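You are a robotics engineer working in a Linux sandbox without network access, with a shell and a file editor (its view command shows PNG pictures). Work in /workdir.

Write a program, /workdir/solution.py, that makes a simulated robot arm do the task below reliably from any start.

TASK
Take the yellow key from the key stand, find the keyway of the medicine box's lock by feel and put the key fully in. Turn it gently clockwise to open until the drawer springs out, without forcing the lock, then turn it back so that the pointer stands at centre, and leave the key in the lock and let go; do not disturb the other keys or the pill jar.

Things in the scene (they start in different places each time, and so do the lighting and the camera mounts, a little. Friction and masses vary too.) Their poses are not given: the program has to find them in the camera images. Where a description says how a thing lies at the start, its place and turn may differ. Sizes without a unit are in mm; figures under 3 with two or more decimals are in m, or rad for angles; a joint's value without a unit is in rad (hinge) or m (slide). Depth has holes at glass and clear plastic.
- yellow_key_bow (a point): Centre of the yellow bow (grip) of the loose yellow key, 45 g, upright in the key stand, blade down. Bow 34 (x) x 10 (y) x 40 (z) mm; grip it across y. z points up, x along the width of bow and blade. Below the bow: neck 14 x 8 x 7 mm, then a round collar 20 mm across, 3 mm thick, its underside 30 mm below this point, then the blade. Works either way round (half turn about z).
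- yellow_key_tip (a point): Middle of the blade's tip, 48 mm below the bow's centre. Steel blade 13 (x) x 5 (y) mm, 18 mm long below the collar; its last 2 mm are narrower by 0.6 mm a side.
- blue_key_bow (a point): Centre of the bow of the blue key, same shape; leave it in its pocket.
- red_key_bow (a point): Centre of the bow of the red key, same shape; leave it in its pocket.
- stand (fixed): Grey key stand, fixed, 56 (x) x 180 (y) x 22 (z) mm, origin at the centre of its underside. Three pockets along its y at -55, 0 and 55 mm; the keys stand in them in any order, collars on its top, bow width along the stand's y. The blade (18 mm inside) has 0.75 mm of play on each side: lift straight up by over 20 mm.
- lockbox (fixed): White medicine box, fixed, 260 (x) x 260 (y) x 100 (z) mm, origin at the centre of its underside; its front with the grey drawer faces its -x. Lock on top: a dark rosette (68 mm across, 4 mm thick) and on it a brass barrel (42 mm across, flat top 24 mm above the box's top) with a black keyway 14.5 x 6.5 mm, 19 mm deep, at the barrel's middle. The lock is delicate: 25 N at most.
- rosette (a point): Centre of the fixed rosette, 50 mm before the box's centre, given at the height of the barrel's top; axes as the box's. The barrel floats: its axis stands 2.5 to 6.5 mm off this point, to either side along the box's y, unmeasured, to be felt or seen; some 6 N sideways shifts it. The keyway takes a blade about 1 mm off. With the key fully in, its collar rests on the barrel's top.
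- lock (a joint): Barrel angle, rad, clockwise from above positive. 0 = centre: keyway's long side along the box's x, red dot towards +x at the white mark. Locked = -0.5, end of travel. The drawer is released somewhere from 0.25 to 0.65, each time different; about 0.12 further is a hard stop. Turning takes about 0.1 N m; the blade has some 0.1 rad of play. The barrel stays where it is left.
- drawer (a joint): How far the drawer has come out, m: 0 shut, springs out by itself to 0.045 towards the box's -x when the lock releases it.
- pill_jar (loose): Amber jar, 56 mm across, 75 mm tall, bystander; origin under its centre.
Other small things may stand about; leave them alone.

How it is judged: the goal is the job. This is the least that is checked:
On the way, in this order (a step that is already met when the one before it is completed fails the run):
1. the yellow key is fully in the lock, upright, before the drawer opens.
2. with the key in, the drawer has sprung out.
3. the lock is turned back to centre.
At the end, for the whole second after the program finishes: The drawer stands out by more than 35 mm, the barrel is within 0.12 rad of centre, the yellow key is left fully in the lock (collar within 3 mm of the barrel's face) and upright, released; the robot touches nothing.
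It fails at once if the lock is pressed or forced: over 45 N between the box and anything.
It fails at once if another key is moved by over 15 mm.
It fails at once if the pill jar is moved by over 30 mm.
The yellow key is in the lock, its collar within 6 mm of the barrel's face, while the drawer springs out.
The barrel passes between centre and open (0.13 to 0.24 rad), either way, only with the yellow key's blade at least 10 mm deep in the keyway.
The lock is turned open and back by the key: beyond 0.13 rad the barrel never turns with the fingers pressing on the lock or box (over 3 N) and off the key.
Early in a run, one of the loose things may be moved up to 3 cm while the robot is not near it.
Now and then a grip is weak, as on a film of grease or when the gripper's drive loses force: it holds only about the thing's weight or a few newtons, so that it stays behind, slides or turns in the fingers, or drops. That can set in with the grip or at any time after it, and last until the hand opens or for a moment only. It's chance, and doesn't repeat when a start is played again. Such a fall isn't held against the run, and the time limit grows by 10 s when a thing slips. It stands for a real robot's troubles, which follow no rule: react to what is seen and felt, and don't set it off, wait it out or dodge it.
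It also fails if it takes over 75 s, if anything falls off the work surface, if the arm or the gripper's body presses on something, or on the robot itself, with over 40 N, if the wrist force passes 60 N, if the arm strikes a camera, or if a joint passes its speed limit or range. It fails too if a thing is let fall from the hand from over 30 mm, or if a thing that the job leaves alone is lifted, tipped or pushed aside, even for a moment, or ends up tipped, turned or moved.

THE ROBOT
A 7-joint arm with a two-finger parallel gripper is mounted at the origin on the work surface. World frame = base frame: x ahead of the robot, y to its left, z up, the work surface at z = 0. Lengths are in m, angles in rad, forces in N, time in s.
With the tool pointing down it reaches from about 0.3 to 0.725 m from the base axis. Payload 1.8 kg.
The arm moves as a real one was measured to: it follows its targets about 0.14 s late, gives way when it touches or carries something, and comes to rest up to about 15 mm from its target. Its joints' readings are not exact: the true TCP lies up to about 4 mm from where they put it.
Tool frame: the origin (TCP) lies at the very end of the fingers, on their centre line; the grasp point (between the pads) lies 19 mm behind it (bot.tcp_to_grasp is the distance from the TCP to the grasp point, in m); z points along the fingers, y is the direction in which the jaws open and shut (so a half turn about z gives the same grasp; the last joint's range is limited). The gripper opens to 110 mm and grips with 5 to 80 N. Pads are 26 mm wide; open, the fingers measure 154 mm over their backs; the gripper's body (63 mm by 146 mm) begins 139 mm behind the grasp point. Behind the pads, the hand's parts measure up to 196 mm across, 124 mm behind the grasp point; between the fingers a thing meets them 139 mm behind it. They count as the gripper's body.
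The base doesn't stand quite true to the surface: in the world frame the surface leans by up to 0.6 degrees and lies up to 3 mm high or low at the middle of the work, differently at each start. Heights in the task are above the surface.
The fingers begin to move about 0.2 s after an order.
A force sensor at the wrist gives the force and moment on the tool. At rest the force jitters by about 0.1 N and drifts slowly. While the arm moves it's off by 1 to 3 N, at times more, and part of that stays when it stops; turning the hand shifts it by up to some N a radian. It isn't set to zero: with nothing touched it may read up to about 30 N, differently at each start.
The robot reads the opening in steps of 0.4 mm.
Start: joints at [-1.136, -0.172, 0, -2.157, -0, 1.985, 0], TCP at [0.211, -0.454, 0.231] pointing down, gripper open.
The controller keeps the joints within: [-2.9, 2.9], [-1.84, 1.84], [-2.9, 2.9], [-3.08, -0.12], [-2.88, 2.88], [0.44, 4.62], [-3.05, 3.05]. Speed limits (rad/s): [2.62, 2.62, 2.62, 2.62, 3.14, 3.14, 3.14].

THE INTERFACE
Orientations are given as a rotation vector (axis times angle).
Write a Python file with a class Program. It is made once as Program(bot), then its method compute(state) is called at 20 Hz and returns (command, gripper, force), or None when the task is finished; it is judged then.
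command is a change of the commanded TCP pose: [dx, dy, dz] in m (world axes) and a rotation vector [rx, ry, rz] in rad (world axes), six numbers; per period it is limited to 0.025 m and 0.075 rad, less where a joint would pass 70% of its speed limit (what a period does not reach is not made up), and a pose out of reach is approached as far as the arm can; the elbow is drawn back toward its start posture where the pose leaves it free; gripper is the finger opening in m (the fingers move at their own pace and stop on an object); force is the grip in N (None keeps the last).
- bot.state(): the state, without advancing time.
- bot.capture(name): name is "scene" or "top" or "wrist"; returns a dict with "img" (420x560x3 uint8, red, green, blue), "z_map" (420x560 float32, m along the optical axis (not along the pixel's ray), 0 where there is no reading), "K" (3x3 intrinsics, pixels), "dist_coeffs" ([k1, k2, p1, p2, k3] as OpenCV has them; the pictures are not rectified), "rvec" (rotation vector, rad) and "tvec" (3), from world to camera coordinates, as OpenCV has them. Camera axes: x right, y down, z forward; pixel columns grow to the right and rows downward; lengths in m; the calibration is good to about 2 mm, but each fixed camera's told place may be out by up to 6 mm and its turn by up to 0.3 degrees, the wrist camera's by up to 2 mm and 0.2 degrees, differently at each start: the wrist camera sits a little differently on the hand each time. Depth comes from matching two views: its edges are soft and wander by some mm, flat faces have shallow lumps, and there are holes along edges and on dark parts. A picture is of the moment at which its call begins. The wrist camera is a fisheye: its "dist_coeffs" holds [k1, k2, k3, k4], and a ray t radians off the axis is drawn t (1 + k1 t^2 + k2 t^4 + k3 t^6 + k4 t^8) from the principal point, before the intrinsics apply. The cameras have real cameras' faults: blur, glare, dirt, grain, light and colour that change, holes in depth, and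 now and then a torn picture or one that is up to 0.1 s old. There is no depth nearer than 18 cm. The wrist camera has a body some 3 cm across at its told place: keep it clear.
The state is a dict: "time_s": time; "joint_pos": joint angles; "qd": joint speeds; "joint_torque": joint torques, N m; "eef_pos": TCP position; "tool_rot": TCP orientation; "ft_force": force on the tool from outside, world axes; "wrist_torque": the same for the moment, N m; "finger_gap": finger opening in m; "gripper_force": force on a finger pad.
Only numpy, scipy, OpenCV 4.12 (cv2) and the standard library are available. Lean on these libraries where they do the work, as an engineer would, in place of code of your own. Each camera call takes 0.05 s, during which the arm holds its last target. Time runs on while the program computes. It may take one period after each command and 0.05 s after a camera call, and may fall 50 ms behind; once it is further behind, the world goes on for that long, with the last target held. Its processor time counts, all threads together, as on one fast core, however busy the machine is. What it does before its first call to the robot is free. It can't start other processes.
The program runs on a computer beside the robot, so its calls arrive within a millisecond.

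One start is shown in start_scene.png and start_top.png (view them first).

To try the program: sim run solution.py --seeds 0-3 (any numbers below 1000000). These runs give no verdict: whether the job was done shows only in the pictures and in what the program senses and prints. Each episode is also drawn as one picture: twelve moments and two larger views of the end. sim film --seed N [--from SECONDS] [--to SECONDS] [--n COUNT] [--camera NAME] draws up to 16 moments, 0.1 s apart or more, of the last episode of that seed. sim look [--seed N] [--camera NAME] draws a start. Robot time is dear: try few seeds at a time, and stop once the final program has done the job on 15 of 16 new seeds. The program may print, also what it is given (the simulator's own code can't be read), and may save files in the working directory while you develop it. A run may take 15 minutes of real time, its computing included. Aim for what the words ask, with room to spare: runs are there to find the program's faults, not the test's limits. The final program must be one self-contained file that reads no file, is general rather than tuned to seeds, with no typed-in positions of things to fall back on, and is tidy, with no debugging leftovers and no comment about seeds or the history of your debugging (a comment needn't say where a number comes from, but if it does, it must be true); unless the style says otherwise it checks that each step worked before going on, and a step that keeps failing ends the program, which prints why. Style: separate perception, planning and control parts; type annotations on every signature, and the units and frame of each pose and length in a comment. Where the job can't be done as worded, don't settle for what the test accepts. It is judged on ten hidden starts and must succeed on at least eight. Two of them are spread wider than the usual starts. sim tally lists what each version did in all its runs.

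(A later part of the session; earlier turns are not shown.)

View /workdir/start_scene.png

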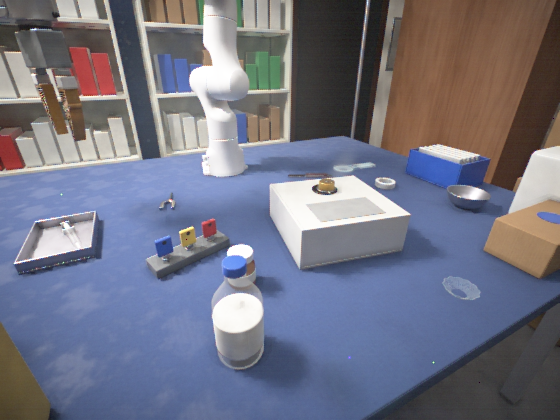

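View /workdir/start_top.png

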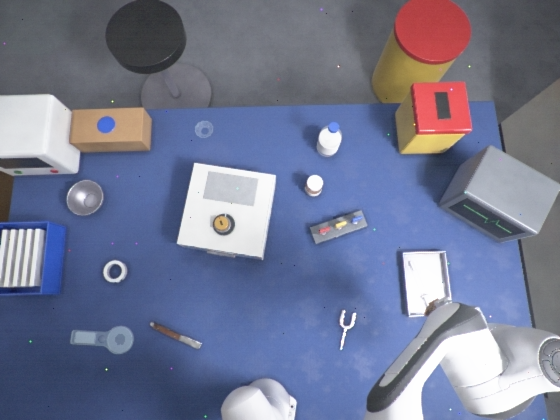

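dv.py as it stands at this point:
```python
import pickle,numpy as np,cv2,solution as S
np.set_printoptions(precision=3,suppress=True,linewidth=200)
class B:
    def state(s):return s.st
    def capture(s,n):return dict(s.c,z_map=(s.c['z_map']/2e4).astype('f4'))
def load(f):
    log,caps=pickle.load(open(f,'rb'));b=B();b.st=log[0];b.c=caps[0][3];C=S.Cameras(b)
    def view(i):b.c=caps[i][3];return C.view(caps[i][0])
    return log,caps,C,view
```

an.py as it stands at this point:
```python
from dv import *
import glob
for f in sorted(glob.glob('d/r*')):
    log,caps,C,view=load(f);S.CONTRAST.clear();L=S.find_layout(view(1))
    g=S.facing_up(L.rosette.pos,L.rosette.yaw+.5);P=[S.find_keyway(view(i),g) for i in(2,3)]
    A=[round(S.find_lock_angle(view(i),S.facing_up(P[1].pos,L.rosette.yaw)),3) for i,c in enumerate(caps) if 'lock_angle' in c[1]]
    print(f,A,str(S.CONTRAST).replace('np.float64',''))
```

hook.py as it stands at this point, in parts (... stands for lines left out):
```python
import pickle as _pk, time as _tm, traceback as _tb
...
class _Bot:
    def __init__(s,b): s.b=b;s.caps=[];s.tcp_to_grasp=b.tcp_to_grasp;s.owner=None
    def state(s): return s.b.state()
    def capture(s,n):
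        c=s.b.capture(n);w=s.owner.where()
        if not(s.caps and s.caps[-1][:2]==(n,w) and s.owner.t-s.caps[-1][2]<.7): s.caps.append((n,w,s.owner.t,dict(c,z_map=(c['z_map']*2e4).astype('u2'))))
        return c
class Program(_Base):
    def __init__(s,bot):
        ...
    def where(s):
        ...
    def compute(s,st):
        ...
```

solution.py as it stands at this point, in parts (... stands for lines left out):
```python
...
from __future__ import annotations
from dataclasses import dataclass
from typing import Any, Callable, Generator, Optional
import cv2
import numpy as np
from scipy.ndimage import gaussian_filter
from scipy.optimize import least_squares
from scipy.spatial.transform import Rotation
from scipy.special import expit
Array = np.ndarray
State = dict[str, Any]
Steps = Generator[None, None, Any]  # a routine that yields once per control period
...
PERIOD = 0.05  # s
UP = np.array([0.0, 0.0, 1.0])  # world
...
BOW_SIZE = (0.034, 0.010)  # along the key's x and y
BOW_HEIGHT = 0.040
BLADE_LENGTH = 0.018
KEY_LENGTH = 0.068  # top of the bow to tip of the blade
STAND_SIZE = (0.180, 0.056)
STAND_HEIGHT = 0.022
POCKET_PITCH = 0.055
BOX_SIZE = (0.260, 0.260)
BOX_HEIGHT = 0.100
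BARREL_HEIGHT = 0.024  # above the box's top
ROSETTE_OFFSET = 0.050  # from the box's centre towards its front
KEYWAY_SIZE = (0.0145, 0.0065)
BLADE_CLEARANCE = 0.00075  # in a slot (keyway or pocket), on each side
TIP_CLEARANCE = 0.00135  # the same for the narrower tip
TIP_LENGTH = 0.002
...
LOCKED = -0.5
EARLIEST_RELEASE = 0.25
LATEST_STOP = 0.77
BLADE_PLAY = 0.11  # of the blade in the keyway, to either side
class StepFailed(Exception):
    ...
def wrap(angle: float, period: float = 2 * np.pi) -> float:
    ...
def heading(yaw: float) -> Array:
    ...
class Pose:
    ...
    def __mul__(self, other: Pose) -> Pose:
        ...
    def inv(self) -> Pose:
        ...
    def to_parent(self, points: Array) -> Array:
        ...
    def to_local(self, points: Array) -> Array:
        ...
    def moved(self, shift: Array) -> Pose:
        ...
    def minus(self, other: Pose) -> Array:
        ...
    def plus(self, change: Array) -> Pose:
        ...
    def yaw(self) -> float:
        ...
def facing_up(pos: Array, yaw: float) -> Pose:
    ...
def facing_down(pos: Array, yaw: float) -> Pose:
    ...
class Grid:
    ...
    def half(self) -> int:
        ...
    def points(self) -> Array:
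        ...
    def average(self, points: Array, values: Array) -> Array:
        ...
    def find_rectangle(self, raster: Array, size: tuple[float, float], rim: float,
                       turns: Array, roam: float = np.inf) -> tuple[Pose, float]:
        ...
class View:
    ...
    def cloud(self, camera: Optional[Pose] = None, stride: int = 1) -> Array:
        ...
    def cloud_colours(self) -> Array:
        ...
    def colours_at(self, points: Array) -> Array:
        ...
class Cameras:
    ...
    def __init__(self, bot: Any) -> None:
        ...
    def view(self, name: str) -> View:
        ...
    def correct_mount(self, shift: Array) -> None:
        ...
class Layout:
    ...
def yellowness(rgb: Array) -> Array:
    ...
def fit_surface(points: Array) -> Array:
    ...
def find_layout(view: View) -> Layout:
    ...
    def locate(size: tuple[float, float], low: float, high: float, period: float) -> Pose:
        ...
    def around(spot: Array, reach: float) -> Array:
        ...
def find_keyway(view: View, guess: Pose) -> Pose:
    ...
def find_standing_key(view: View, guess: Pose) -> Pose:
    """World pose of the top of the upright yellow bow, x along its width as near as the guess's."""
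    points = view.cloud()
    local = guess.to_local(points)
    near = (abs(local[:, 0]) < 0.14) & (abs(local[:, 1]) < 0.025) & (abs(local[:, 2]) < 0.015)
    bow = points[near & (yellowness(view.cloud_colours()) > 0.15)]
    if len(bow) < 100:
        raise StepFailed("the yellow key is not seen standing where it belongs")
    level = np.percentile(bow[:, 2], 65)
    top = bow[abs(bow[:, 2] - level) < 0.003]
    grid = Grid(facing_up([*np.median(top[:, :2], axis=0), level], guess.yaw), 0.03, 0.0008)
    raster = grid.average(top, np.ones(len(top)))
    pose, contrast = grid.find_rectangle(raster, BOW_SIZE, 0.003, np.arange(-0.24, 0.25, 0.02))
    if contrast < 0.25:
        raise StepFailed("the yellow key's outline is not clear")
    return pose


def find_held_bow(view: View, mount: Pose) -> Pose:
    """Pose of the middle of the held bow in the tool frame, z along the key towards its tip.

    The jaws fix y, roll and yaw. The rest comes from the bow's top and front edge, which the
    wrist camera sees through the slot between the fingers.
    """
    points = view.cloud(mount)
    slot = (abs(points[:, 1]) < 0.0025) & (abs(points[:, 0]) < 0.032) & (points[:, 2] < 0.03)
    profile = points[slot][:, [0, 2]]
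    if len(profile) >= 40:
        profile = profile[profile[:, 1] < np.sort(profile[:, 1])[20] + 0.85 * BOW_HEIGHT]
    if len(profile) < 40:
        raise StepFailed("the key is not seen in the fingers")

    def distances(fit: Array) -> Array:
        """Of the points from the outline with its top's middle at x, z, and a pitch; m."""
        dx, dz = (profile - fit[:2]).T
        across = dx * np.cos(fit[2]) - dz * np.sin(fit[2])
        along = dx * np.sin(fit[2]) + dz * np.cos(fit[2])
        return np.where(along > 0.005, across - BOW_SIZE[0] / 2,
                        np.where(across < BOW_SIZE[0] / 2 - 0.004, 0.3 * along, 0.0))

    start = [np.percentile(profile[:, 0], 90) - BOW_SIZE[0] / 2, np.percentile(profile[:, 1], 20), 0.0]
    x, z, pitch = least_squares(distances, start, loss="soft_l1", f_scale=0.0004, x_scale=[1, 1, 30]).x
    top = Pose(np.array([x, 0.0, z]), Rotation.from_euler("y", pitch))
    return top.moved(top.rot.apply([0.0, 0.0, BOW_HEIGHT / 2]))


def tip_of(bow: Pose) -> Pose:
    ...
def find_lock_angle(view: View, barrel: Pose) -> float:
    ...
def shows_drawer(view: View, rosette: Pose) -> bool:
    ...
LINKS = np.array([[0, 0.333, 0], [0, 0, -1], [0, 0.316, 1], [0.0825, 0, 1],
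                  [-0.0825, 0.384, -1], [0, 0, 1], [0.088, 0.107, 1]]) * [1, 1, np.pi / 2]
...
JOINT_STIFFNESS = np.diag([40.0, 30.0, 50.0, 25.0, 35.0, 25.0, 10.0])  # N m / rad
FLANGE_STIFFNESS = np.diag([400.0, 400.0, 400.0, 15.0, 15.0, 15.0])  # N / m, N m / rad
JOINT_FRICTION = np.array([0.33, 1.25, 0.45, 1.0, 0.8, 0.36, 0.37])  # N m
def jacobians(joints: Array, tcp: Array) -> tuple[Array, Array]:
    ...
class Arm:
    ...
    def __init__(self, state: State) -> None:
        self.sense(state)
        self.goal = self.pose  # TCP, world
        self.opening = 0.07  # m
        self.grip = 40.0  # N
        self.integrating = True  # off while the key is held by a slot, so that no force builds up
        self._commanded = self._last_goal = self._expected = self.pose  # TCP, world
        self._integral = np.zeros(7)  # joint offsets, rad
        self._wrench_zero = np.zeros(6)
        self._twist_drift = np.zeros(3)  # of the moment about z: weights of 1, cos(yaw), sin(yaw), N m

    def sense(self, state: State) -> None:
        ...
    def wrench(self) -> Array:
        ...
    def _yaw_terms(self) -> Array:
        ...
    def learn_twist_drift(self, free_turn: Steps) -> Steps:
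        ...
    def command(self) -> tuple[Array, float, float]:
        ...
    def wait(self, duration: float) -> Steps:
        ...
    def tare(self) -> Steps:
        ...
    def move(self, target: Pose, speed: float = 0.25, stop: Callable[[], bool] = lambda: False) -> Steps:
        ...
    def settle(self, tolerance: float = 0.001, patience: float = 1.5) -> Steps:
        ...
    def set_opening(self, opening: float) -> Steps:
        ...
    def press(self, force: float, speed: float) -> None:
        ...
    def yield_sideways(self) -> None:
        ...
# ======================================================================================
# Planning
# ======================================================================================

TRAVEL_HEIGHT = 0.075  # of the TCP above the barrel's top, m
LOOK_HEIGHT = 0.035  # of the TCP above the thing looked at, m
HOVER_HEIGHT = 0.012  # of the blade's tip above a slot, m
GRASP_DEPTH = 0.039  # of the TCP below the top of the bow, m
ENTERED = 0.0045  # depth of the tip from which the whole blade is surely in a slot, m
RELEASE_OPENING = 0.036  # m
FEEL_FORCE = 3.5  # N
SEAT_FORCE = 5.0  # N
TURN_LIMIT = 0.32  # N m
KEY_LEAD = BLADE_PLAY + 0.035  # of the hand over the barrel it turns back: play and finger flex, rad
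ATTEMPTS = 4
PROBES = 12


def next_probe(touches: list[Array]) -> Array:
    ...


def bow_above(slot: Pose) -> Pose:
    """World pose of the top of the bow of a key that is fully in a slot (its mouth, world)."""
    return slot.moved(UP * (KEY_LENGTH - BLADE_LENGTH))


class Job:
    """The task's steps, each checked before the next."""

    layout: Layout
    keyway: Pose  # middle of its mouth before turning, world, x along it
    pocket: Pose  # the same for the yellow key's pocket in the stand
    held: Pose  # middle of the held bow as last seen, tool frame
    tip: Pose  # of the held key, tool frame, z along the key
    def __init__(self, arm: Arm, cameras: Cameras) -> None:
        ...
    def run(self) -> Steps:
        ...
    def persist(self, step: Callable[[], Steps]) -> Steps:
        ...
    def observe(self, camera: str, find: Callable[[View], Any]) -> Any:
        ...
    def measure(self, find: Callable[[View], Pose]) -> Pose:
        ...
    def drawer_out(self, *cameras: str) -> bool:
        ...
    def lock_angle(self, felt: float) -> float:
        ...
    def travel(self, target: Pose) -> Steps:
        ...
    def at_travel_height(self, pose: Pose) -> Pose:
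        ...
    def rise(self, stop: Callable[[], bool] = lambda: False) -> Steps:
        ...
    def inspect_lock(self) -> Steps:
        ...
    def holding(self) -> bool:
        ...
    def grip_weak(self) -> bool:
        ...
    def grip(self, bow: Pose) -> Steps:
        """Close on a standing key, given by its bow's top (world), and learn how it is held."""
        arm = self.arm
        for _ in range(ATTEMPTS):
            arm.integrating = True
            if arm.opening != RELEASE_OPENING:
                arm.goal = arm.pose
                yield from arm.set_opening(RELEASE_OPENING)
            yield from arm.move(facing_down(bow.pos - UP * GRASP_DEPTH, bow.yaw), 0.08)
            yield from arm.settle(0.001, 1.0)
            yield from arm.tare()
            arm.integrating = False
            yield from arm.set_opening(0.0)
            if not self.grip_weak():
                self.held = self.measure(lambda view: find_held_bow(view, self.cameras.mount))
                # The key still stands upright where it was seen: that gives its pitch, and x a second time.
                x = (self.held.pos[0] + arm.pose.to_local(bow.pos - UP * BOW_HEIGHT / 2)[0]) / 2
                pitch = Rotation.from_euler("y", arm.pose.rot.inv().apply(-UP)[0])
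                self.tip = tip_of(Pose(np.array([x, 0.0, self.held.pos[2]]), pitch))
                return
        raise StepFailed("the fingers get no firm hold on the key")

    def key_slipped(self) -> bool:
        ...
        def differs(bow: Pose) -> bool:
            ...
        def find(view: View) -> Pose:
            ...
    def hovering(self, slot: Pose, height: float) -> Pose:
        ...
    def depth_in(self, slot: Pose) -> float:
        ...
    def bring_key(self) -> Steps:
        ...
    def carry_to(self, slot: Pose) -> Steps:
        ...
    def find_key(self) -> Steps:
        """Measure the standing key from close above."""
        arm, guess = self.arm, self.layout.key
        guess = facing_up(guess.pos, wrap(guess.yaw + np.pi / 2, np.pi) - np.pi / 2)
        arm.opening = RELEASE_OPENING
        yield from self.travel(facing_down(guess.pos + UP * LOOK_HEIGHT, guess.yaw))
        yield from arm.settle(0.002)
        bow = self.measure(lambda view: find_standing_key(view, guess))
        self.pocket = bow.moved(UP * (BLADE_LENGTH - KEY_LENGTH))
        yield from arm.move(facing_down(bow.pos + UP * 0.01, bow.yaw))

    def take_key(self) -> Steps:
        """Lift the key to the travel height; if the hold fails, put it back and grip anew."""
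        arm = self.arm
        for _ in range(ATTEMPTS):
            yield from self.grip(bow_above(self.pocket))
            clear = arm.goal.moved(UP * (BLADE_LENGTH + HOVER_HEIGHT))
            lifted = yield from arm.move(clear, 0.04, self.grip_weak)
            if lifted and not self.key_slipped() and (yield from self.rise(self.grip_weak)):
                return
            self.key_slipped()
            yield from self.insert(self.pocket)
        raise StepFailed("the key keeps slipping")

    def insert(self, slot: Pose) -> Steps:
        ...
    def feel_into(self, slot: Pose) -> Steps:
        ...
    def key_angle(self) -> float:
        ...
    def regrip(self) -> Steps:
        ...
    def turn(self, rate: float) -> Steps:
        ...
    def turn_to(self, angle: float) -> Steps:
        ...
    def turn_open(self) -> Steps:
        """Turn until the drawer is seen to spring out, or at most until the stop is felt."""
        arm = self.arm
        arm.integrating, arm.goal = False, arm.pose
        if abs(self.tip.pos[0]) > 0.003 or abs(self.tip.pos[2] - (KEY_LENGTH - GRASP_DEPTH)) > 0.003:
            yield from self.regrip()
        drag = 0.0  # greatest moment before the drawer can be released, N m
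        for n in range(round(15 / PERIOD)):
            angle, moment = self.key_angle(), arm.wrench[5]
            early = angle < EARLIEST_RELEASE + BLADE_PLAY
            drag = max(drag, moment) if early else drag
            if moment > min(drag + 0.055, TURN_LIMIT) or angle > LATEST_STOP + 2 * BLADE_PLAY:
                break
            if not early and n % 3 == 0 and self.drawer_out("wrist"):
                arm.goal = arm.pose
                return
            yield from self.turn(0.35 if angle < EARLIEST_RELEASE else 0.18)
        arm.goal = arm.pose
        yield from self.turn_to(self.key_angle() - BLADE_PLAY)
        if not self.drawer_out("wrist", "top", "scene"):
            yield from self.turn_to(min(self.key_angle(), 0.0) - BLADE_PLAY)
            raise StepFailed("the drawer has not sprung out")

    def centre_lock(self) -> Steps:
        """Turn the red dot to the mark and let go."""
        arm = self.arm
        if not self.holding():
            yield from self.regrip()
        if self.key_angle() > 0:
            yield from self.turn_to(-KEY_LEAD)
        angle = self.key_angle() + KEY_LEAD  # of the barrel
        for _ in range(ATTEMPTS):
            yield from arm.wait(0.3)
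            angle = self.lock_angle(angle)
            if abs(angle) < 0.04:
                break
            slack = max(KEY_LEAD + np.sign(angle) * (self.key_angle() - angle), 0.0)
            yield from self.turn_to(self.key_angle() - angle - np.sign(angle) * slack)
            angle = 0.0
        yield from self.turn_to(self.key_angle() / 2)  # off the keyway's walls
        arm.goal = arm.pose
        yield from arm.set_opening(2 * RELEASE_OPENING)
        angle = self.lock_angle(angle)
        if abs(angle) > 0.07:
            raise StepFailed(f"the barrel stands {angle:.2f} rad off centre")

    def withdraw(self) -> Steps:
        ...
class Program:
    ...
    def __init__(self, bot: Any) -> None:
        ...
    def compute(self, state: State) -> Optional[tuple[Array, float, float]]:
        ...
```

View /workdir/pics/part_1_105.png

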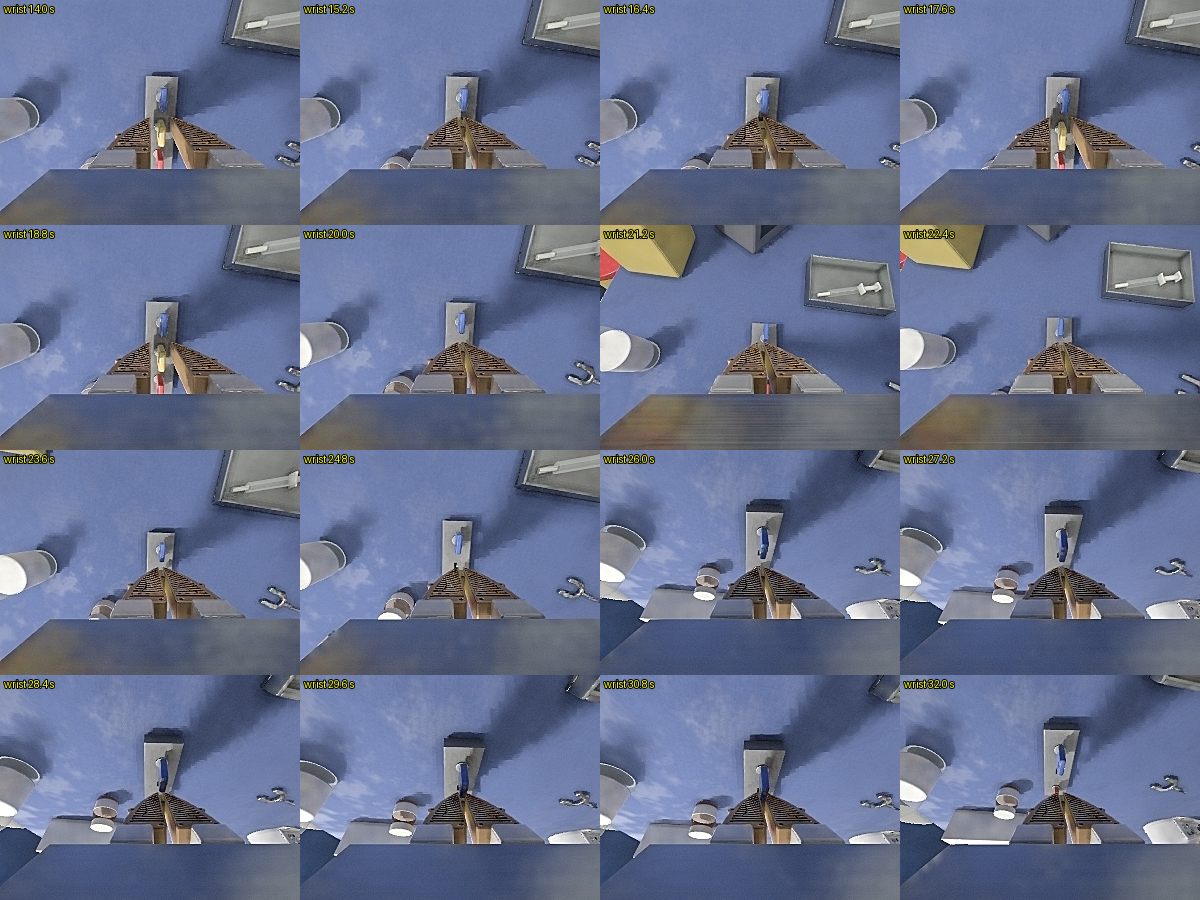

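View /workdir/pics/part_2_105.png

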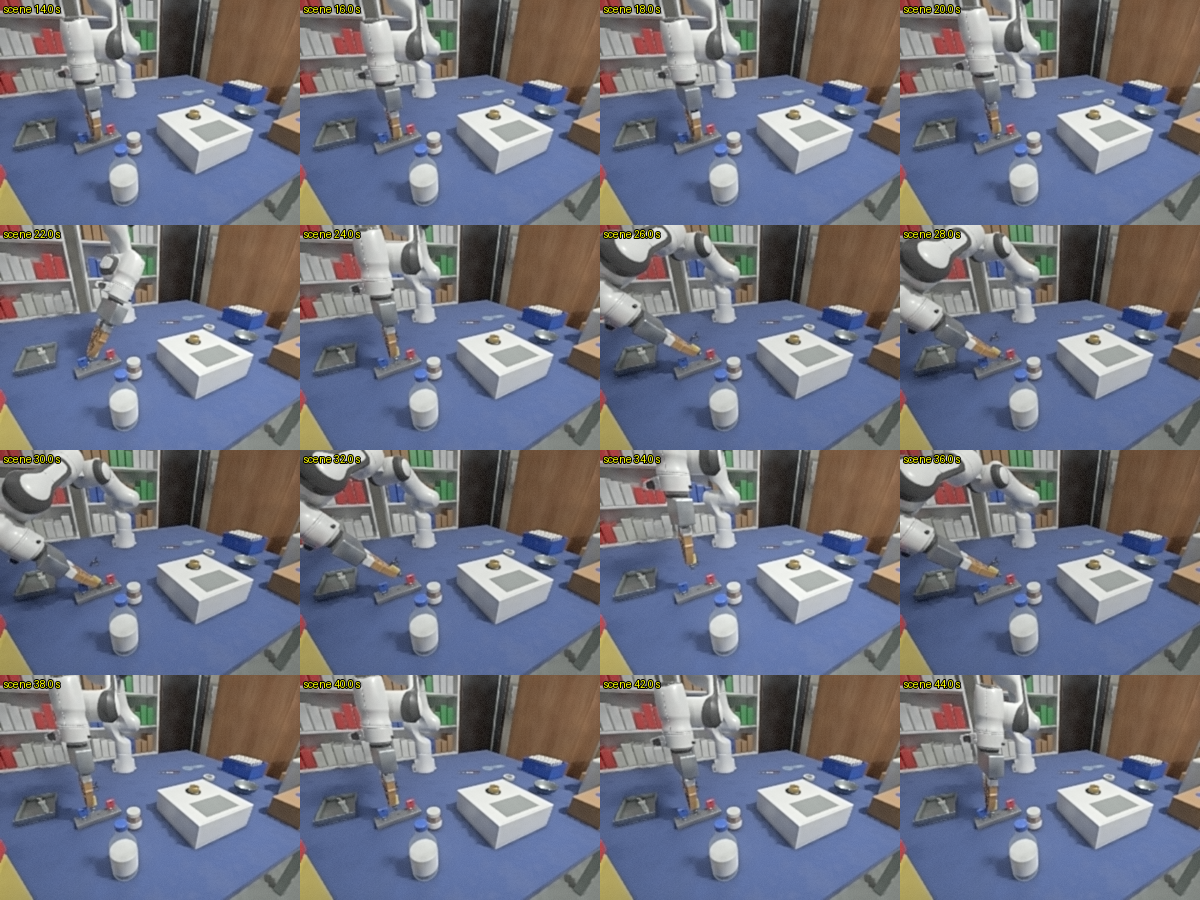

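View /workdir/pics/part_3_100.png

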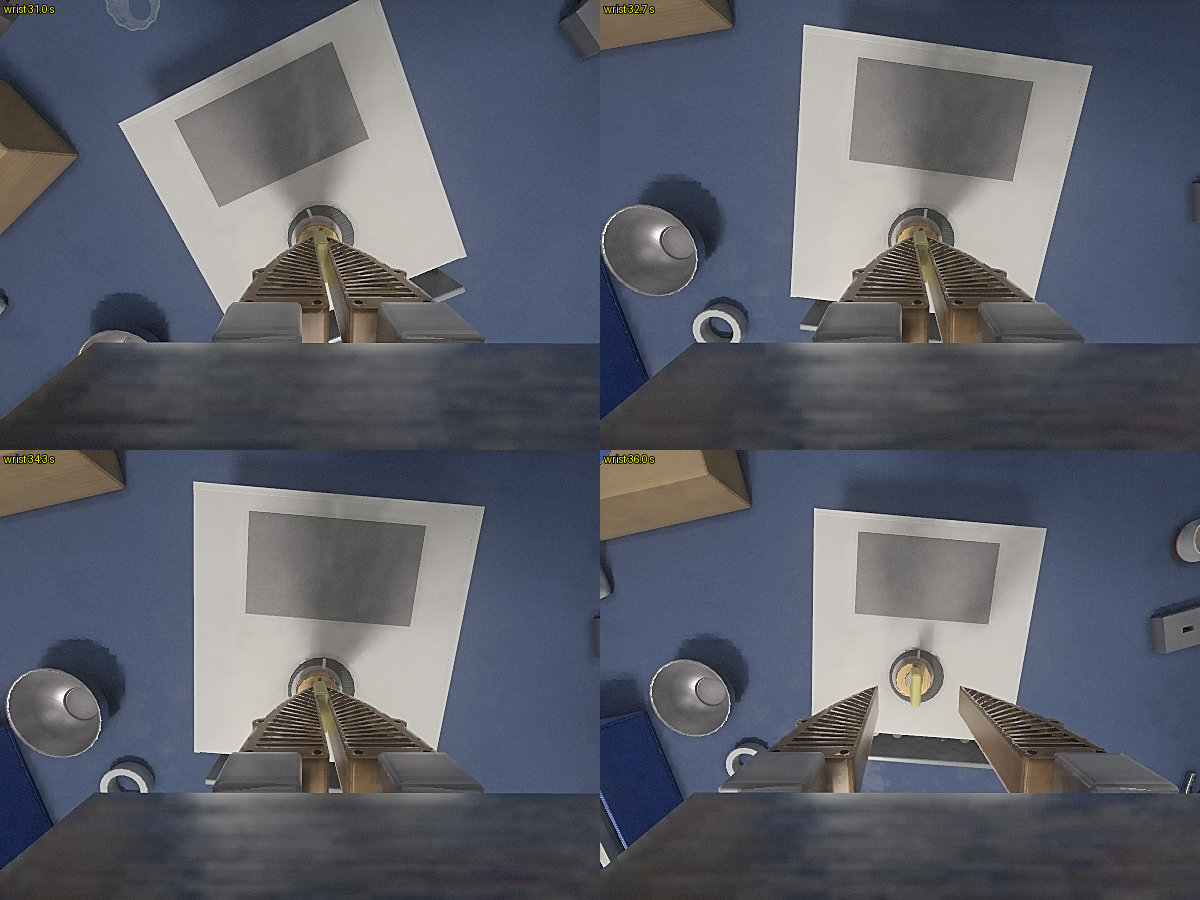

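```bash
cd /workdir; sed 's/s.owner.t-s.caps\[-1\]\[2\]<.7)/s.owner.t-s.caps[-1][2]<.7 and "slipped" not in w and "grip" not in w)/; s/if s.t>74/if s.t>40 or abs(s.arm.goal.rot.as_matrix()[2,2])<.97/' hook.py > hook2.py; cat with_prints.py hook2.py > dev.py; sim run dev.py --seeds 105,100 | grep -v drawn
```

```text
seed 105: ran (41.18 s, 1.43 s of it while the program computed)
  peaks (forces smoothed over 0.04 s; joint_speed as a share of its limit): {'wrist_N': 4.77, 'joint_speed': 0.4}
  printed:
    shift [-0.526 -1.751  0.   ] keyway [651.292 101.598 128.5  ] [0.512 0.512] [-8.689 -3.719  5.459]
    bow [ 525.438 -286.854   76.722] 0.05999999999999983 [-9.562 -6.854  6.848]
    grip [ -2.509   0.    -19.857] 0.006016526666755861 [-1.153  0.    28.143] [-0.335 -0.02  -0.105] [ 0.232 -0.115  0.567]
    touch 22.2333 [ 0.457 -0.112 -2.577]
    touch 24.1833 [-0.468  0.442 -0.448]
    seated 27.8333 [  2.426   0.045 -18.234] [-1.023 -0.354  4.225 -0.004  0.317 -0.01 ]
    stop 33.5333 0.757 0.187 0.055
    back -0.139 0.017 [ 0.673 -0.075  0.983 -0.08  -0.015 -0.077]
    released 0.009
    end [ 2.187  1.169 -0.201] 0.07999999999999986
    Done: the drawer is out, and the key is left in the centred lock.
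    /workdir/d/r2120888142.pkl t= 39.4333 [2, 6, 7, 7, 547, 554, 592, 588] [0.95, 1.24, (0.69, (1.7)), (0.7, (1.3)), (0.71, (1.3)), (0.61, (1.4)), (0.6, (1.3)), (0.61, (0.9)), (0.39, 339), (0.34, 310), (0.33, 302), 0.45, 0.45, 0.45, 0.48, 0.48, 0.48, (0.72, 664), (0.76, 664), (0.76, 665)] maxT 0.18710805590597362
seed 100: ran (37.71 s, 1.26 s of it while the program computed)
  peaks (forces smoothed over 0.04 s; joint_speed as a share of its limit): {'wrist_N': 4.77, 'joint_speed': 0.39}
  printed:
    shift [1.    0.059 0.   ] keyway [549.451 199.272 125.358] [0.5 0.5] [-3.256 13.048  3.745]
    bow [ 526.392 -220.308   73.632] -0.04000000000000026 [-0.861 11.58   2.022]
    grip [  0.679   0.    -19.669] 0.002027634970990008 [ 0.513  0.    28.331] [-0.829  0.045 -0.147] [ 0.421 -0.182  0.562]
    seated 23.9417 [  0.874  -0.443 -18.348] [-0.72  -0.234  4.005 -0.193  0.239  0.001]
    stop 30.0417 0.811 0.202 0.056
    Going by the key's turn, as the barrel's red dot is not seen near centre.
    back -0.138 0.011 [-1.32  -1.673  2.482 -0.497  0.363 -0.063]
    Going by the key's turn, as the barrel's red dot is not seen near centre.
    released 0.011
    end [ 1.32   1.254 -0.32 ] 0.07999999999999982
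    Done: the drawer is out, and the key is left in the centred lock.
    /workdir/d/r2111149648.pkl t= 36.0417 [10, 8, 11, 6, 900, 912, 577, 551] [1.18, 1.24, (0.49, (1.7)), (0.5, (1.8)), (0.5, (2.0)), (0.35, (1.5)), (0.34, (1.5)), (0.35, (1.5)), (0.52, 427), (0.51, 400), (0.48, 377), 0.05, 0.06, 0.06, 0.06, 0.06, 0.06, (0.74, 635), (0.72, 649), (0.77, 676)] maxT 0.20196207274122396
2 run
```

```bash
cd /workdir; cat > an.py <<'E'
from dv import *
rows=[]
for f,sh in(('2120888142',[-.526,-1.751,0]),('2111149648',[1,.059,0])):
    log,caps,C,view=load(f'd/r{f}.pkl');C.correct_mount(np.array(sh)*1e-3)
    idx=[i for i,c in enumerate(caps) if 'find_key' in c[1]][:1]+[i for i,c in enumerate(caps) if 'grip' in c[1]][:2]+[i for i,c in enumerate(caps) if 'slipped' in c[1]][:3]+[i for i,c in enumerate(caps) if 'lock_angle' in c[1]][:1]
    a=[];b=[];d=[]
    for i in idx:
        v=view(i);z=v.depth;h=cv2.applyColorMap(np.clip((z-.17)/.14*255,0,255).astype('u1'),cv2.COLORMAP_TURBO);h[z==0]=0
        a.append(cv2.resize(v.image[200:300,270:345,::-1],None,fx=4,fy=4,interpolation=cv2.INTER_CUBIC));b.append(cv2.resize(h[200:300,270:345],None,fx=4,fy=4,interpolation=0))
        p=v.cloud(C.mount)*1e3;p=p[(abs(p[:,1])<2.5)&(abs(p[:,0])<32)&(p[:,2]<30)];im=np.full((400,300,3),255,'u1')
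        for x,y,z in p: cv2.circle(im,(int(x*5+120),int(z*5+250)),1,(0,0,0),-1)
        cv2.rectangle(im,(35,55),(205,255),(0,0,255));d.append(im)
        try: q=S.find_held_bow(v,C.mount);print(caps[i][1:3],q.pos*1e3,q.rot.as_rotvec()[1])
        except Exception as e:print(e)
    rows+=[np.hstack(a),np.hstack(b)]+([np.hstack(d)] if len(rows)==0 else [])
cv2.imwrite('m.png',np.vstack(rows))
E
python3 an.py
```

View /workdir/m.png

```text
the key is not seen in the fingers
('persist/bring_key/take_key/grip/measure', 14.6833) [ -2.498   0.    -19.885] 0.005994118208972801
('persist/bring_key/take_key/grip/measure', 14.6833) [ -2.506   0.    -19.859] 0.006403518216845526
('persist/bring_key/take_key/key_slipped', 15.6333) [ -2.615   0.    -19.997] 0.007290268209737588
('persist/bring_key/carry_to/key_slipped', 18.9333) [ -2.478   0.    -19.872] 0.003816340747404898
('persist/bring_key/insert/key_slipped', 19.7333) [ -2.743   0.    -19.997] 0.008583951323114462
('persist/centre_lock/lock_angle', 36.6833) [ -2.52   0.   -19.92] 0.011488511112088524
the key is not seen in the fingers
('persist/bring_key/take_key/grip/measure', 14.8417) [  0.644   0.    -19.69 ] 0.002919910461030092
('persist/bring_key/take_key/grip/measure', 14.8417) [  0.684   0.    -19.752] -0.00029938389031924705
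('persist/bring_key/take_key/key_slipped', 15.7917) [  0.341   0.    -19.929] -0.014100197906067955
('persist/bring_key/carry_to/key_slipped', 18.8917) [  0.5    0.   -19.71] -0.0021891525188531932
('persist/bring_key/insert/key_slipped', 19.8917) [  0.469   0.    -19.74 ] -0.005635982680180953
('persist/centre_lock/lock_angle', 33.3417) [  0.416   0.    -19.781] -0.0009386212194153321
```

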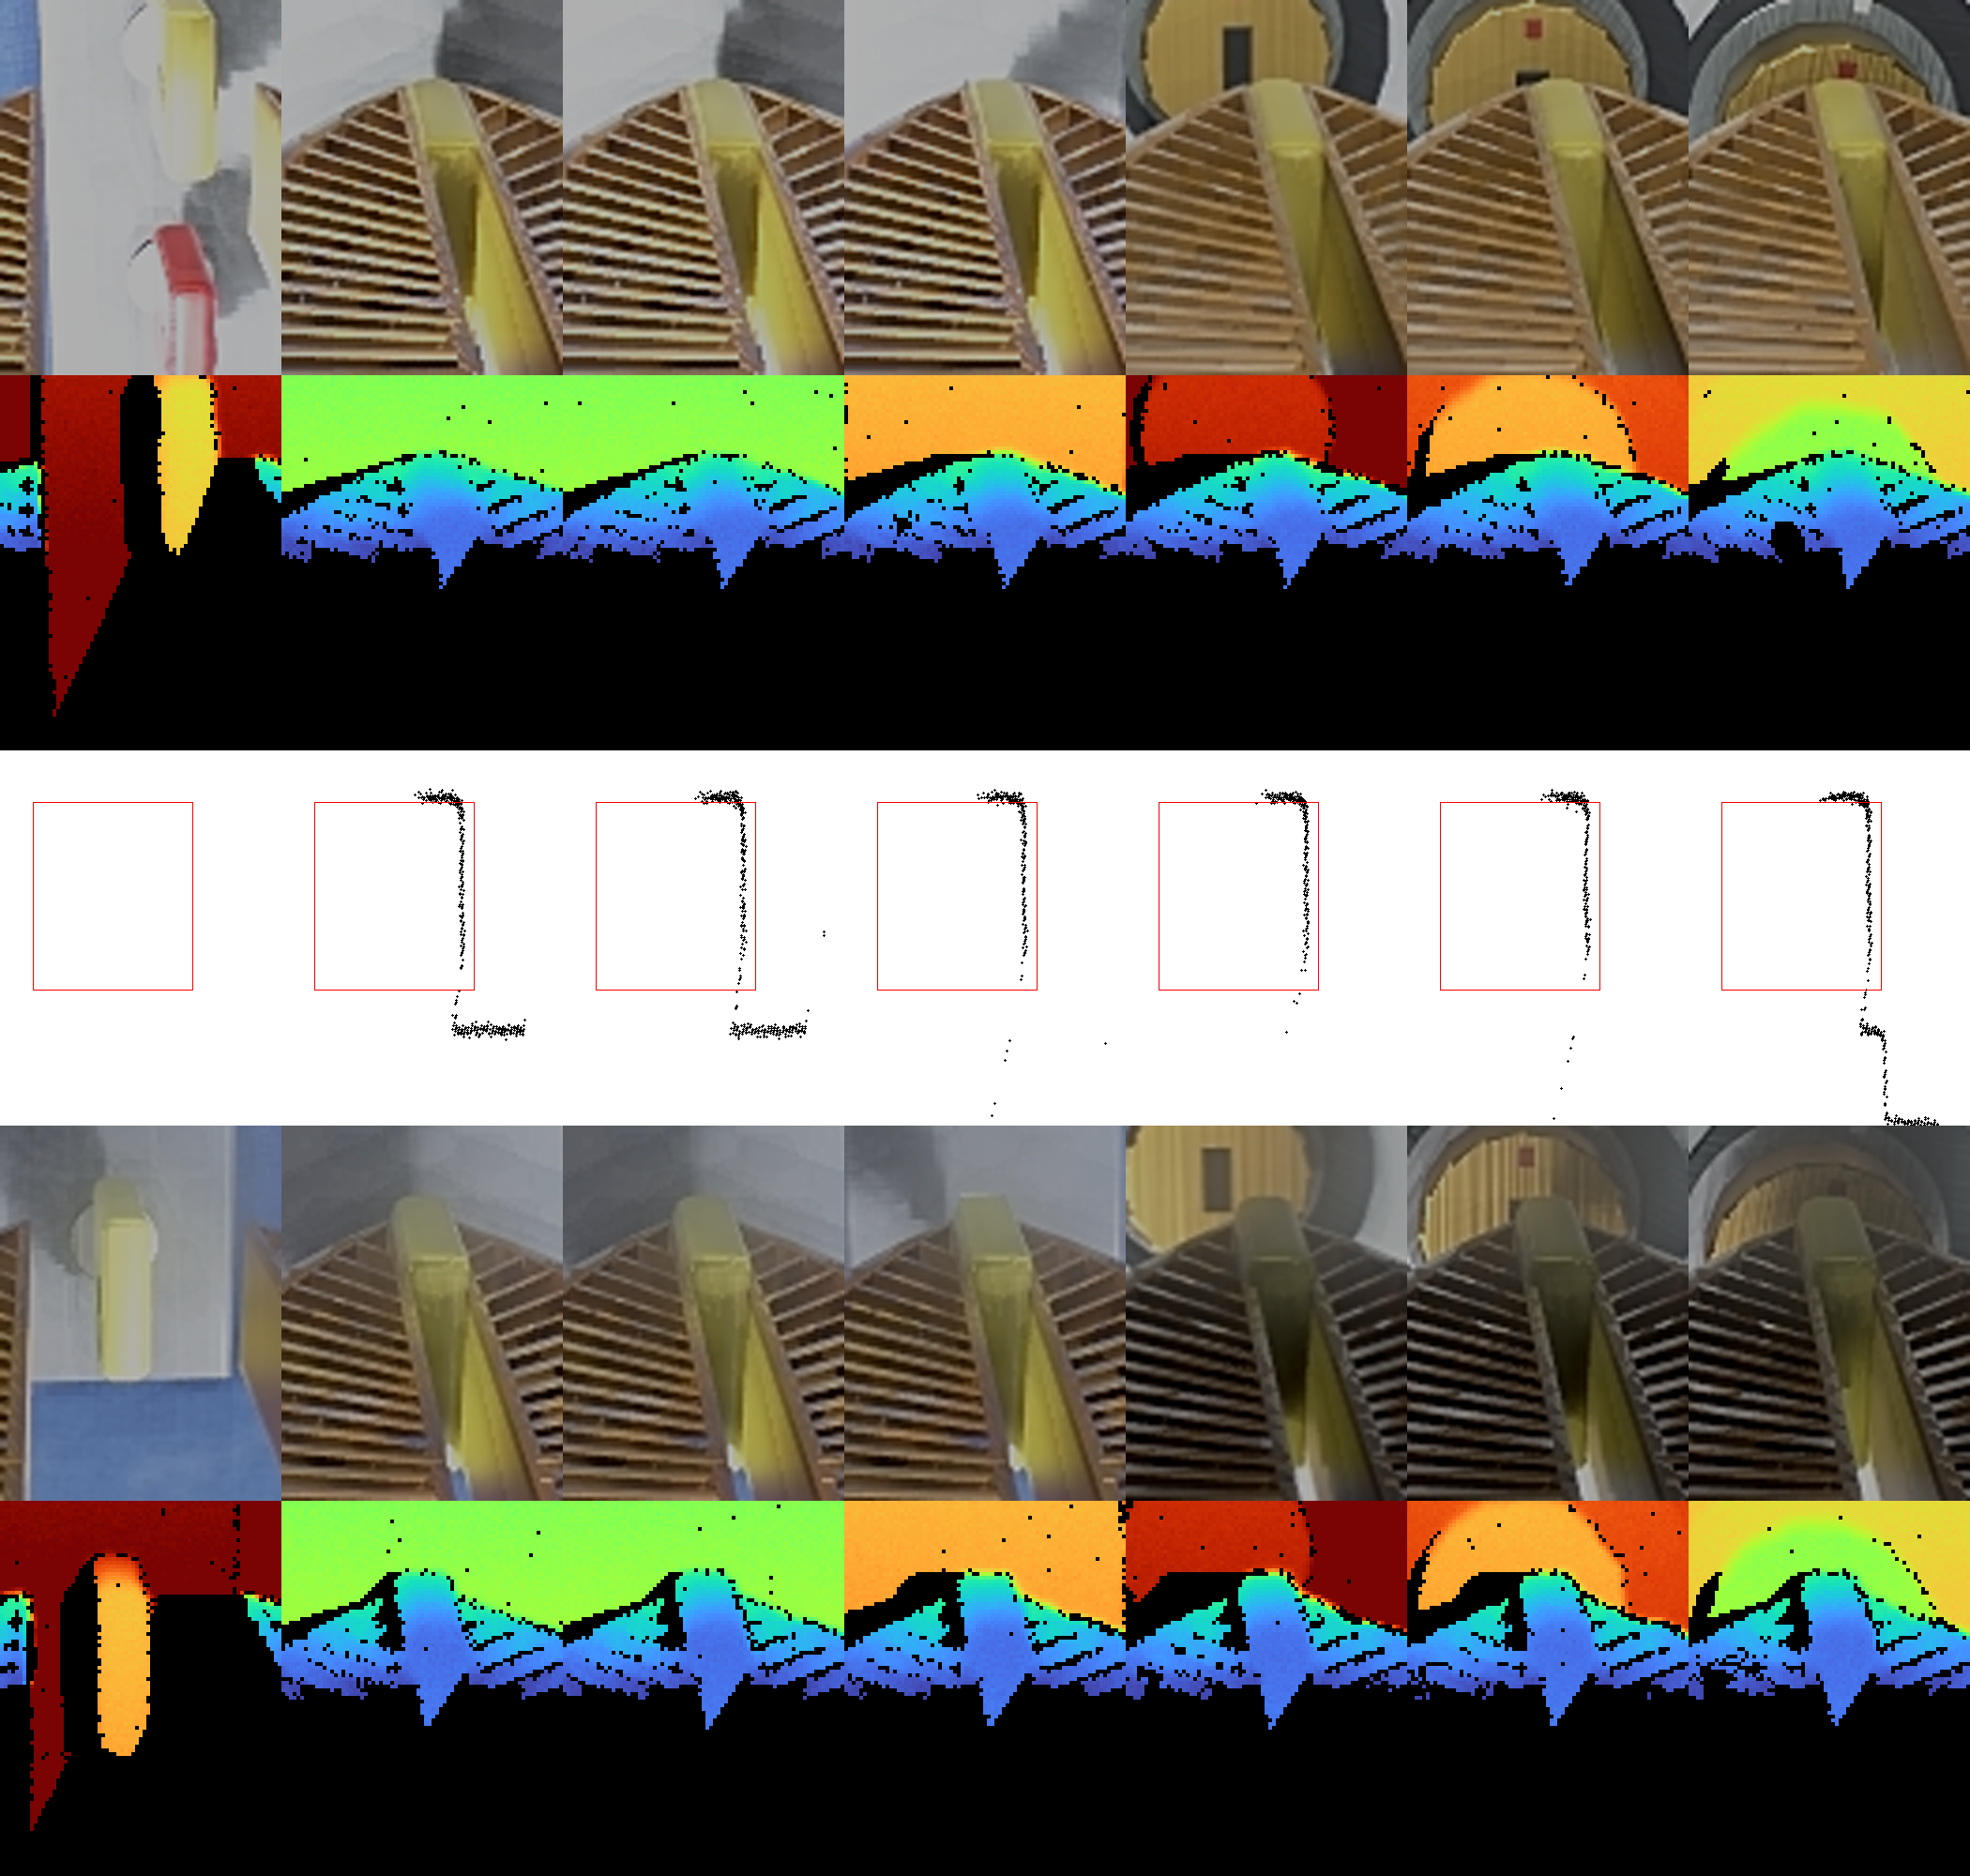

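```bash
cd /workdir; cat > patch.py <<'E'
import sys
s=open(sys.argv[1]).read()
def rep(a,b):
    global s
    assert s.count(a)==1,a
    s=s.replace(a,b)
def between(a,b,new):
    global s
    i=s.index(a);j=s.index(b,i);s=s[:i]+new+s[j:]
rep('''yellowness(view.cloud_colours()) > 0.15)]
    if len(bow) < 100:''','''yellowness(view.cloud_colours()) > 0.12)]
    if len(bow) < 50:''')
between('    level = np.percentile(bow','    raster = grid.average(top','''    middle = np.median(bow, axis=0)  # colour picks the key; glare can bleach it, so depth gives its shape
    level = np.percentile(points[near & (np.linalg.norm(points - middle, axis=1) < 0.02), 2], 65)
    top = points[near & (abs(points[:, 2] - level) < 0.003)]
    grid = Grid(facing_up([*middle[:2], level], guess.yaw), 0.04, 0.0008)
''')
rep('np.arange(-0.24, 0.25, 0.02))','np.arange(-0.24, 0.25, 0.02), 0.018)')
between('    def distances(fit','    top = Pose(np.array([x, 0.0, z])','''    def on_bow(fit: Array) -> tuple[Array, Array]:
        """The points across and down from the middle of a bow's top at x, z (m) and a pitch."""
        dx, dz = (profile - fit[:2]).T
        return dx * np.cos(fit[2]) - dz * np.sin(fit[2]), dx * np.sin(fit[2]) + dz * np.cos(fit[2])

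    def distances(fit: Array) -> Array:
        """Of the points from the bow's front edge or top, m; its rounded corner is left out."""
        across, down = on_bow(fit)
        return np.where(down > 0.005, across - BOW_SIZE[0] / 2,
                        np.where(across < BOW_SIZE[0] / 2 - 0.004, 0.3 * down, 0.0))

    start = [np.percentile(profile[:, 0], 90) - BOW_SIZE[0] / 2, np.percentile(profile[:, 1], 20), 0.0]
    fit = least_squares(distances, start, loss="soft_l1", f_scale=0.0004, x_scale=[1, 1, 30]).x
    x, z, pitch = fit
    _, down = on_bow(fit)
    edge = down[(down > 0.005) & (abs(distances(fit)) < 0.0012)]
    if abs(pitch) > 0.3 or len(edge) < max(15, 0.6 * np.sum(down > 0.005)) or np.ptp(edge) < 0.015:
        raise StepFailed("the key is not seen hanging straight in the fingers")
''')
rep('''GRASP_DEPTH = 0.039  # of the TCP below the top of the bow, m
''','''GRASP = np.array([0.002, 0.0, -0.039])  # top of the held bow, tool frame, m: its front edge stays in view
''')
rep('''RELEASE_OPENING = 0.036  # m
''','''RELEASE_OPENING = 0.036  # m
LOOK_OPENING = 0.080  # keeps the fingers out of both of the depth camera's views, m
''')
rep('2 * RELEASE_OPENING','LOOK_OPENING')
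rep('''            yield from arm.move(facing_down(bow.pos - UP * GRASP_DEPTH, bow.yaw), 0.08)
''','''            yield from arm.move(hand_around(bow), 0.08)
''')
rep('''class Job:
''','''def hand_around(bow: Pose) -> Pose:
    """TCP pose for gripping a standing key, from the top of its bow; both world."""
    return facing_down(bow.pos, bow.yaw) * Pose(-GRASP, Rotation.identity())


class Job:
''')
rep('''                x = (self.held.pos[0] + arm.pose.to_local(bow.pos - UP * BOW_HEIGHT / 2)[0]) / 2
''','''                seen_x = arm.pose.to_local(bow.pos - UP * BOW_HEIGHT / 2)[0]
                x = self.held.pos[0] + np.clip((seen_x - self.held.pos[0]) / 2, -0.0004, 0.0004)
''')
rep('''        if abs(self.tip.pos[0]) > 0.003 or abs(self.tip.pos[2] - (KEY_LENGTH - GRASP_DEPTH)) > 0.003:
''','''        if np.linalg.norm(self.tip.pos - GRASP - [0.0, 0.0, KEY_LENGTH]) > 0.003:
''')
rep('''        arm.opening = RELEASE_OPENING
        yield from self.travel(''','''        arm.opening = LOOK_OPENING
        yield from self.travel(''')
rep('''        yield from arm.move(facing_down(bow.pos + UP * 0.01, bow.yaw))
''','''        arm.opening = RELEASE_OPENING
        yield from arm.move(hand_around(bow).moved(UP * (0.01 - GRASP[2])))
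''')
rep('''            yield from self.grip(bow_above(self.pocket))
''','''            yield from self.grip(bow_above(self.pocket))
            self.pocket = facing_up((arm.pose * self.tip).pos + UP * BLADE_LENGTH, arm.pose.yaw)
''')
rep('self.opening = 0.07  # m','self.opening = state["finger_gap"]  # m')
open(sys.argv[1],'w').write(s)
E
python3 patch.py solution.py && python3 patch.py with_prints.py
cat > an.py <<'E'
from dv import *
import glob
for f in sorted(glob.glob('d/r*')):
    log,caps,C,view=load(f);L=S.find_layout(view(1));o=[];bad=0;n=0
    for i,c in enumerate(caps):
        if 'find_key' in c[1]:
            g=S.facing_up(L.key.pos,S.wrap(L.key.yaw+np.pi/2,np.pi)-np.pi/2);o.append(S.find_standing_key(view(i),g).pos*1e3)
        if 'slipped' in c[1] or 'grip/' in c[1]:
            n+=1
            try:S.find_held_bow(view(i),C.mount)
            except S.StepFailed as e: bad+=1;print(c[1:3],e)
    print(f,o,bad,n)
E
OMP_NUM_THREADS=1 python3 an.py
cat > inj.py <<'E'

_P2=Program
class Program(_P2):
    ph=0
    def compute(s,st):
        if s.ph==1: st=dict(st,gripper_force=40.,finger_gap=.0085)
        r=super().compute(st)
        if r is None: return r
        c,g,f=r;tag=s.log[-1]['tag']
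        if s.ph==0 and tag.endswith('take_key/move'): s.ph=1
        if s.ph==1:
            if g>0: s.ph=2
            else: g=.0112
        if s.ph==2 and tag.endswith('rise/move'): s.ph=3;s.t0=s.t
        if s.ph==3 and s.t>s.t0+.2:
            f=5.
            if g>0: s.ph=4
        return c,g,f
E
cat with_prints.py hook.py inj.py > dev2.py; sim run dev2.py --seeds 105,23,24 | grep -v drawn
```

```text
d/r1102126723.pkl [array([ 524.726, -415.009,   70.592])] 0 9
d/r1136617962.pkl [array([ 456.024, -160.383,   75.023])] 0 13
d/r1137472621.pkl [array([ 574.077, -217.707,   75.649])] 0 15
d/r1150596000.pkl [array([ 385.091, -199.715,   70.4  ])] 0 17
d/r1355341610.pkl [array([ 472.359, -161.801,   76.083])] 0 8
d/r1376729414.pkl [array([ 583.475, -147.451,   72.301])] 0 10
d/r2111149648.pkl [array([ 525.787, -219.078,   73.746])] 0 11
d/r2120888142.pkl [array([ 523.952, -285.108,   76.73 ])] 0 13
d/r381260231.pkl [array([ 592.945, -120.626,   73.947])] 0 15
d/r386587335.pkl [array([ 420.546, -210.722,   72.684])] 0 19
seed 105: ran (48.69 s, 1.44 s of it while the program computed)
  peaks (forces smoothed over 0.04 s; joint_speed as a share of its limit): {'wrist_N': 4.19, 'joint_speed': 0.4}
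  printed:
    shift [-0.575 -1.821  0.   ] keyway [651.283 101.667 128.492] [0.512 0.512] [-8.699 -3.65   5.452]
    bow [ 525.536 -284.211   76.809] 0.020000000000000018 [-9.464 -4.211  6.935]
    grip [  2.298   0.    -19.859] 0.015721882256301105 [ 2.136  0.    28.141] [-0.282 -0.292 -0.395] [0.402 0.09  0.566]
    SLIP 15.4833 [ 0.884  0.    10.395] -0.017441434753950987
    put back 15.4833 40.0
    SLIP 16.4333 [1.176 0.    2.56 ] -0.003081135953135856
    seated 16.4333 [  0.181   1.505 -16.6  ] [-0.229 -0.149  0.436 -0.022  0.074  0.015]
    grip [  2.842   0.    -19.541] 0.005729089685563869 [ 2.542  0.    28.459] [0.459 0.108 0.025] [ 0.12  -0.175  0.486]
    put back 19.9833 5.00603511929512
    seated 24.6333 [  0.156   0.109 -18.135] [-0.118  0.301  3.276  0.18   0.224  0.017]
    grip [  2.301   0.    -19.607] -0.0009529140132000276 [ 2.232  0.    28.393] [ 0.023 -0.146  0.638] [ 0.04  -0.146  0.643]
    seated 35.2333 [ -0.154  -0.103 -18.125] [-0.827  0.288  4.313  0.005  0.35   0.013]
    stop 40.9333 0.756 0.22 0.047
    back -0.139 0.0 [-1.741 -1.079  3.287 -0.687  0.621 -0.057]
    released 0.009
    end [ 0.894  1.156 -0.199] 0.07999999999999986
    Done: the drawer is out, and the key is left in the centred lock.
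    GRIP 19.98 40.0 5.0 persist/bring_key/take_key/insert/move
    /workdir/d/r2400341670.pkl t= 46.8333 [9, 6, 8, 10, 583, 599, 761, 739] [0.95, 1.24, (0.67, (1.6)), (0.66, (1.1)), (0.65, (1.4)), (0.6, (1.2)), (0.59, (1.0)), (0.59, (1.4)), (0.78, 238), (0.74, 226), (0.77, 252), 0.48, 0.48, 0.48, 0.47, 0.47, 0.47, (0.73, 670), (0.77, 680), (0.76, 684)] maxT 0.21955852777912782
seed 23: ran (48.69 s, 1.44 s of it while the program computed)
  peaks (forces smoothed over 0.04 s; joint_speed as a share of its limit): {'wrist_N': 4.61, 'joint_speed': 0.4}
  printed:
    shift [ 0.861 -0.564  0.   ] keyway [551.805 186.202 128.045] [0.5   0.512] [-3.633 12.63  -1.427]
    bow [ 497.61  -122.405   76.872] -0.040000000000000036 [-1.222  7.832 -1.971]
    grip [  2.476   0.    -20.089] -0.00620089902670257 [ 2.411  0.    27.911] [ 0.002  0.688 -0.152] [ 0.109 -0.234  0.576]
    SLIP 15.5167 [1.697 0.    8.983] -0.017146660043871095
    put back 15.5167 40.0
    SLIP 16.4667 [2.498 0.    2.865] -0.0016786610452702649
    seated 16.4667 [ -0.394   1.82  -15.988] [ 0.216  0.71   0.209 -0.012  0.051  0.024]
    grip [  2.977   0.    -18.711] -0.016394272080323673 [ 2.604  0.    29.289] [ 0.     0.061 -0.465] [ 0.037 -0.22  -0.388]
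    put back 19.9167 5.005569085478783
    seated 24.3167 [  0.312   0.213 -18.124] [-1.025  1.004  4.23   0.196  0.501  0.007]
    grip [  2.186   0.    -18.651] -0.00576849361276804 [ 2.048  0.    29.349] [-0.071 -0.313  0.31 ] [-0.024  0.072 -0.225]
    seated 34.6167 [  0.264  -0.693 -17.974] [-1.374 -0.23   4.873 -0.125  0.383  0.008]
    stop 40.9167 0.835 0.233 0.032
    back -0.139 -0.0 [-0.984 -0.995  3.113 -0.326  0.47  -0.05 ]
    released 0.0
    end [ 1.241  1.335 -0.269] 0.07999999999999985
    Done: the drawer is out, and the key is left in the centred lock.
    GRIP 19.92 40.0 5.0 persist/bring_key/take_key/insert/move
    /workdir/d/r2408188613.pkl t= 46.9167 [6, 9, 6, 11, 715, 951, 711, 716] [1.21, 1.31, (0.55, (1.6)), (0.55, (1.5)), (0.58, (1.6)), (0.57, (1.7)), (0.56, (1.2)), (0.57, (1.2)), (0.69, 568), (0.7, 545), (0.72, 545), 0.37, 0.37, 0.37, 0.4, 0.4, 0.39, (0.7, 619), (0.75, 649), (0.77, 645)] maxT 0.23314807518763958
seed 24: ran (49.08 s, 1.28 s of it while the program computed)
  peaks (forces smoothed over 0.04 s; joint_speed as a share of its limit): {'wrist_N': 3.72, 'joint_speed': 0.4}
  printed:
    shift [-1.808  1.331  0.   ] keyway [628.826  78.423 127.473] [0.5   0.512] [ 0.776 -2.493  3.799]
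    bow [ 491.939 -391.248   70.617] 0.039999999999999813 [ 1.801 -3.323  3.877]
    grip [  2.459   0.    -20.331] -0.02064080857974631 [ 2.064  0.    27.669] [ 0.03  -0.184 -0.088] [0.027 0.345 0.746]
    SLIP 15.4417 [1.139 0.    8.956] -0.0216582494403503
    put back 15.4417 40.0
    SLIP 16.3917 [2.337 0.    2.317] -0.005466215822867773
    seated 16.3917 [  0.123   0.356 -16.276] [-0.226 -0.087 -0.192 -0.043  0.049  0.015]
    grip [  2.738   0.    -19.778] -0.033646484257154885 [ 2.428  0.    28.222] [ 0.558 -0.247  0.08 ] [ 0.07  -0.062  0.67 ]
    put back 20.1917 5.006417781114578
    seated 25.1417 [  0.144   0.079 -18.128] [-0.526  1.036  4.002  0.288  0.317 -0.02 ]
    grip [  2.565   0.    -19.842] -0.02339146144166114 [ 2.414  0.    28.158] [-0.234  0.431  0.682] [-0.053 -0.22   0.932]
    seated 35.7417 [  0.185  -0.399 -17.747] [ 0.017 -0.614  2.835 -0.077  0.142  0.012]
    stop 41.4417 0.754 0.21 0.064
    back -0.139 0.0 [-1.695 -1.366  1.947 -0.468  0.471 -0.07 ]
    released 0.0
    end [ 0.23   0.695 -0.149] 0.05999999999999983
    Done: the drawer is out, and the key is left in the centred lock.
    GRIP 20.19 40.0 5.0 persist/bring_key/take_key/insert/move
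    /workdir/d/r2403588767.pkl t= 47.3417 [7, 4, 5, 16, 644, 643, 718, 718] [1.14, 1.18, (0.46, (1.3)), (0.48, (1.5)), (0.52, (1.1)), (0.51, (1.2)), (0.51, (1.4)), (0.49, (1.2)), (0.74, 74), (0.72, 76), (0.75, 71), 0.33, 0.33, 0.33, 0.43, 0.43, 0.43, (0.77, 655), (0.77, 662), (0.75, 652)] maxT 0.20970825965049056
3 run
```

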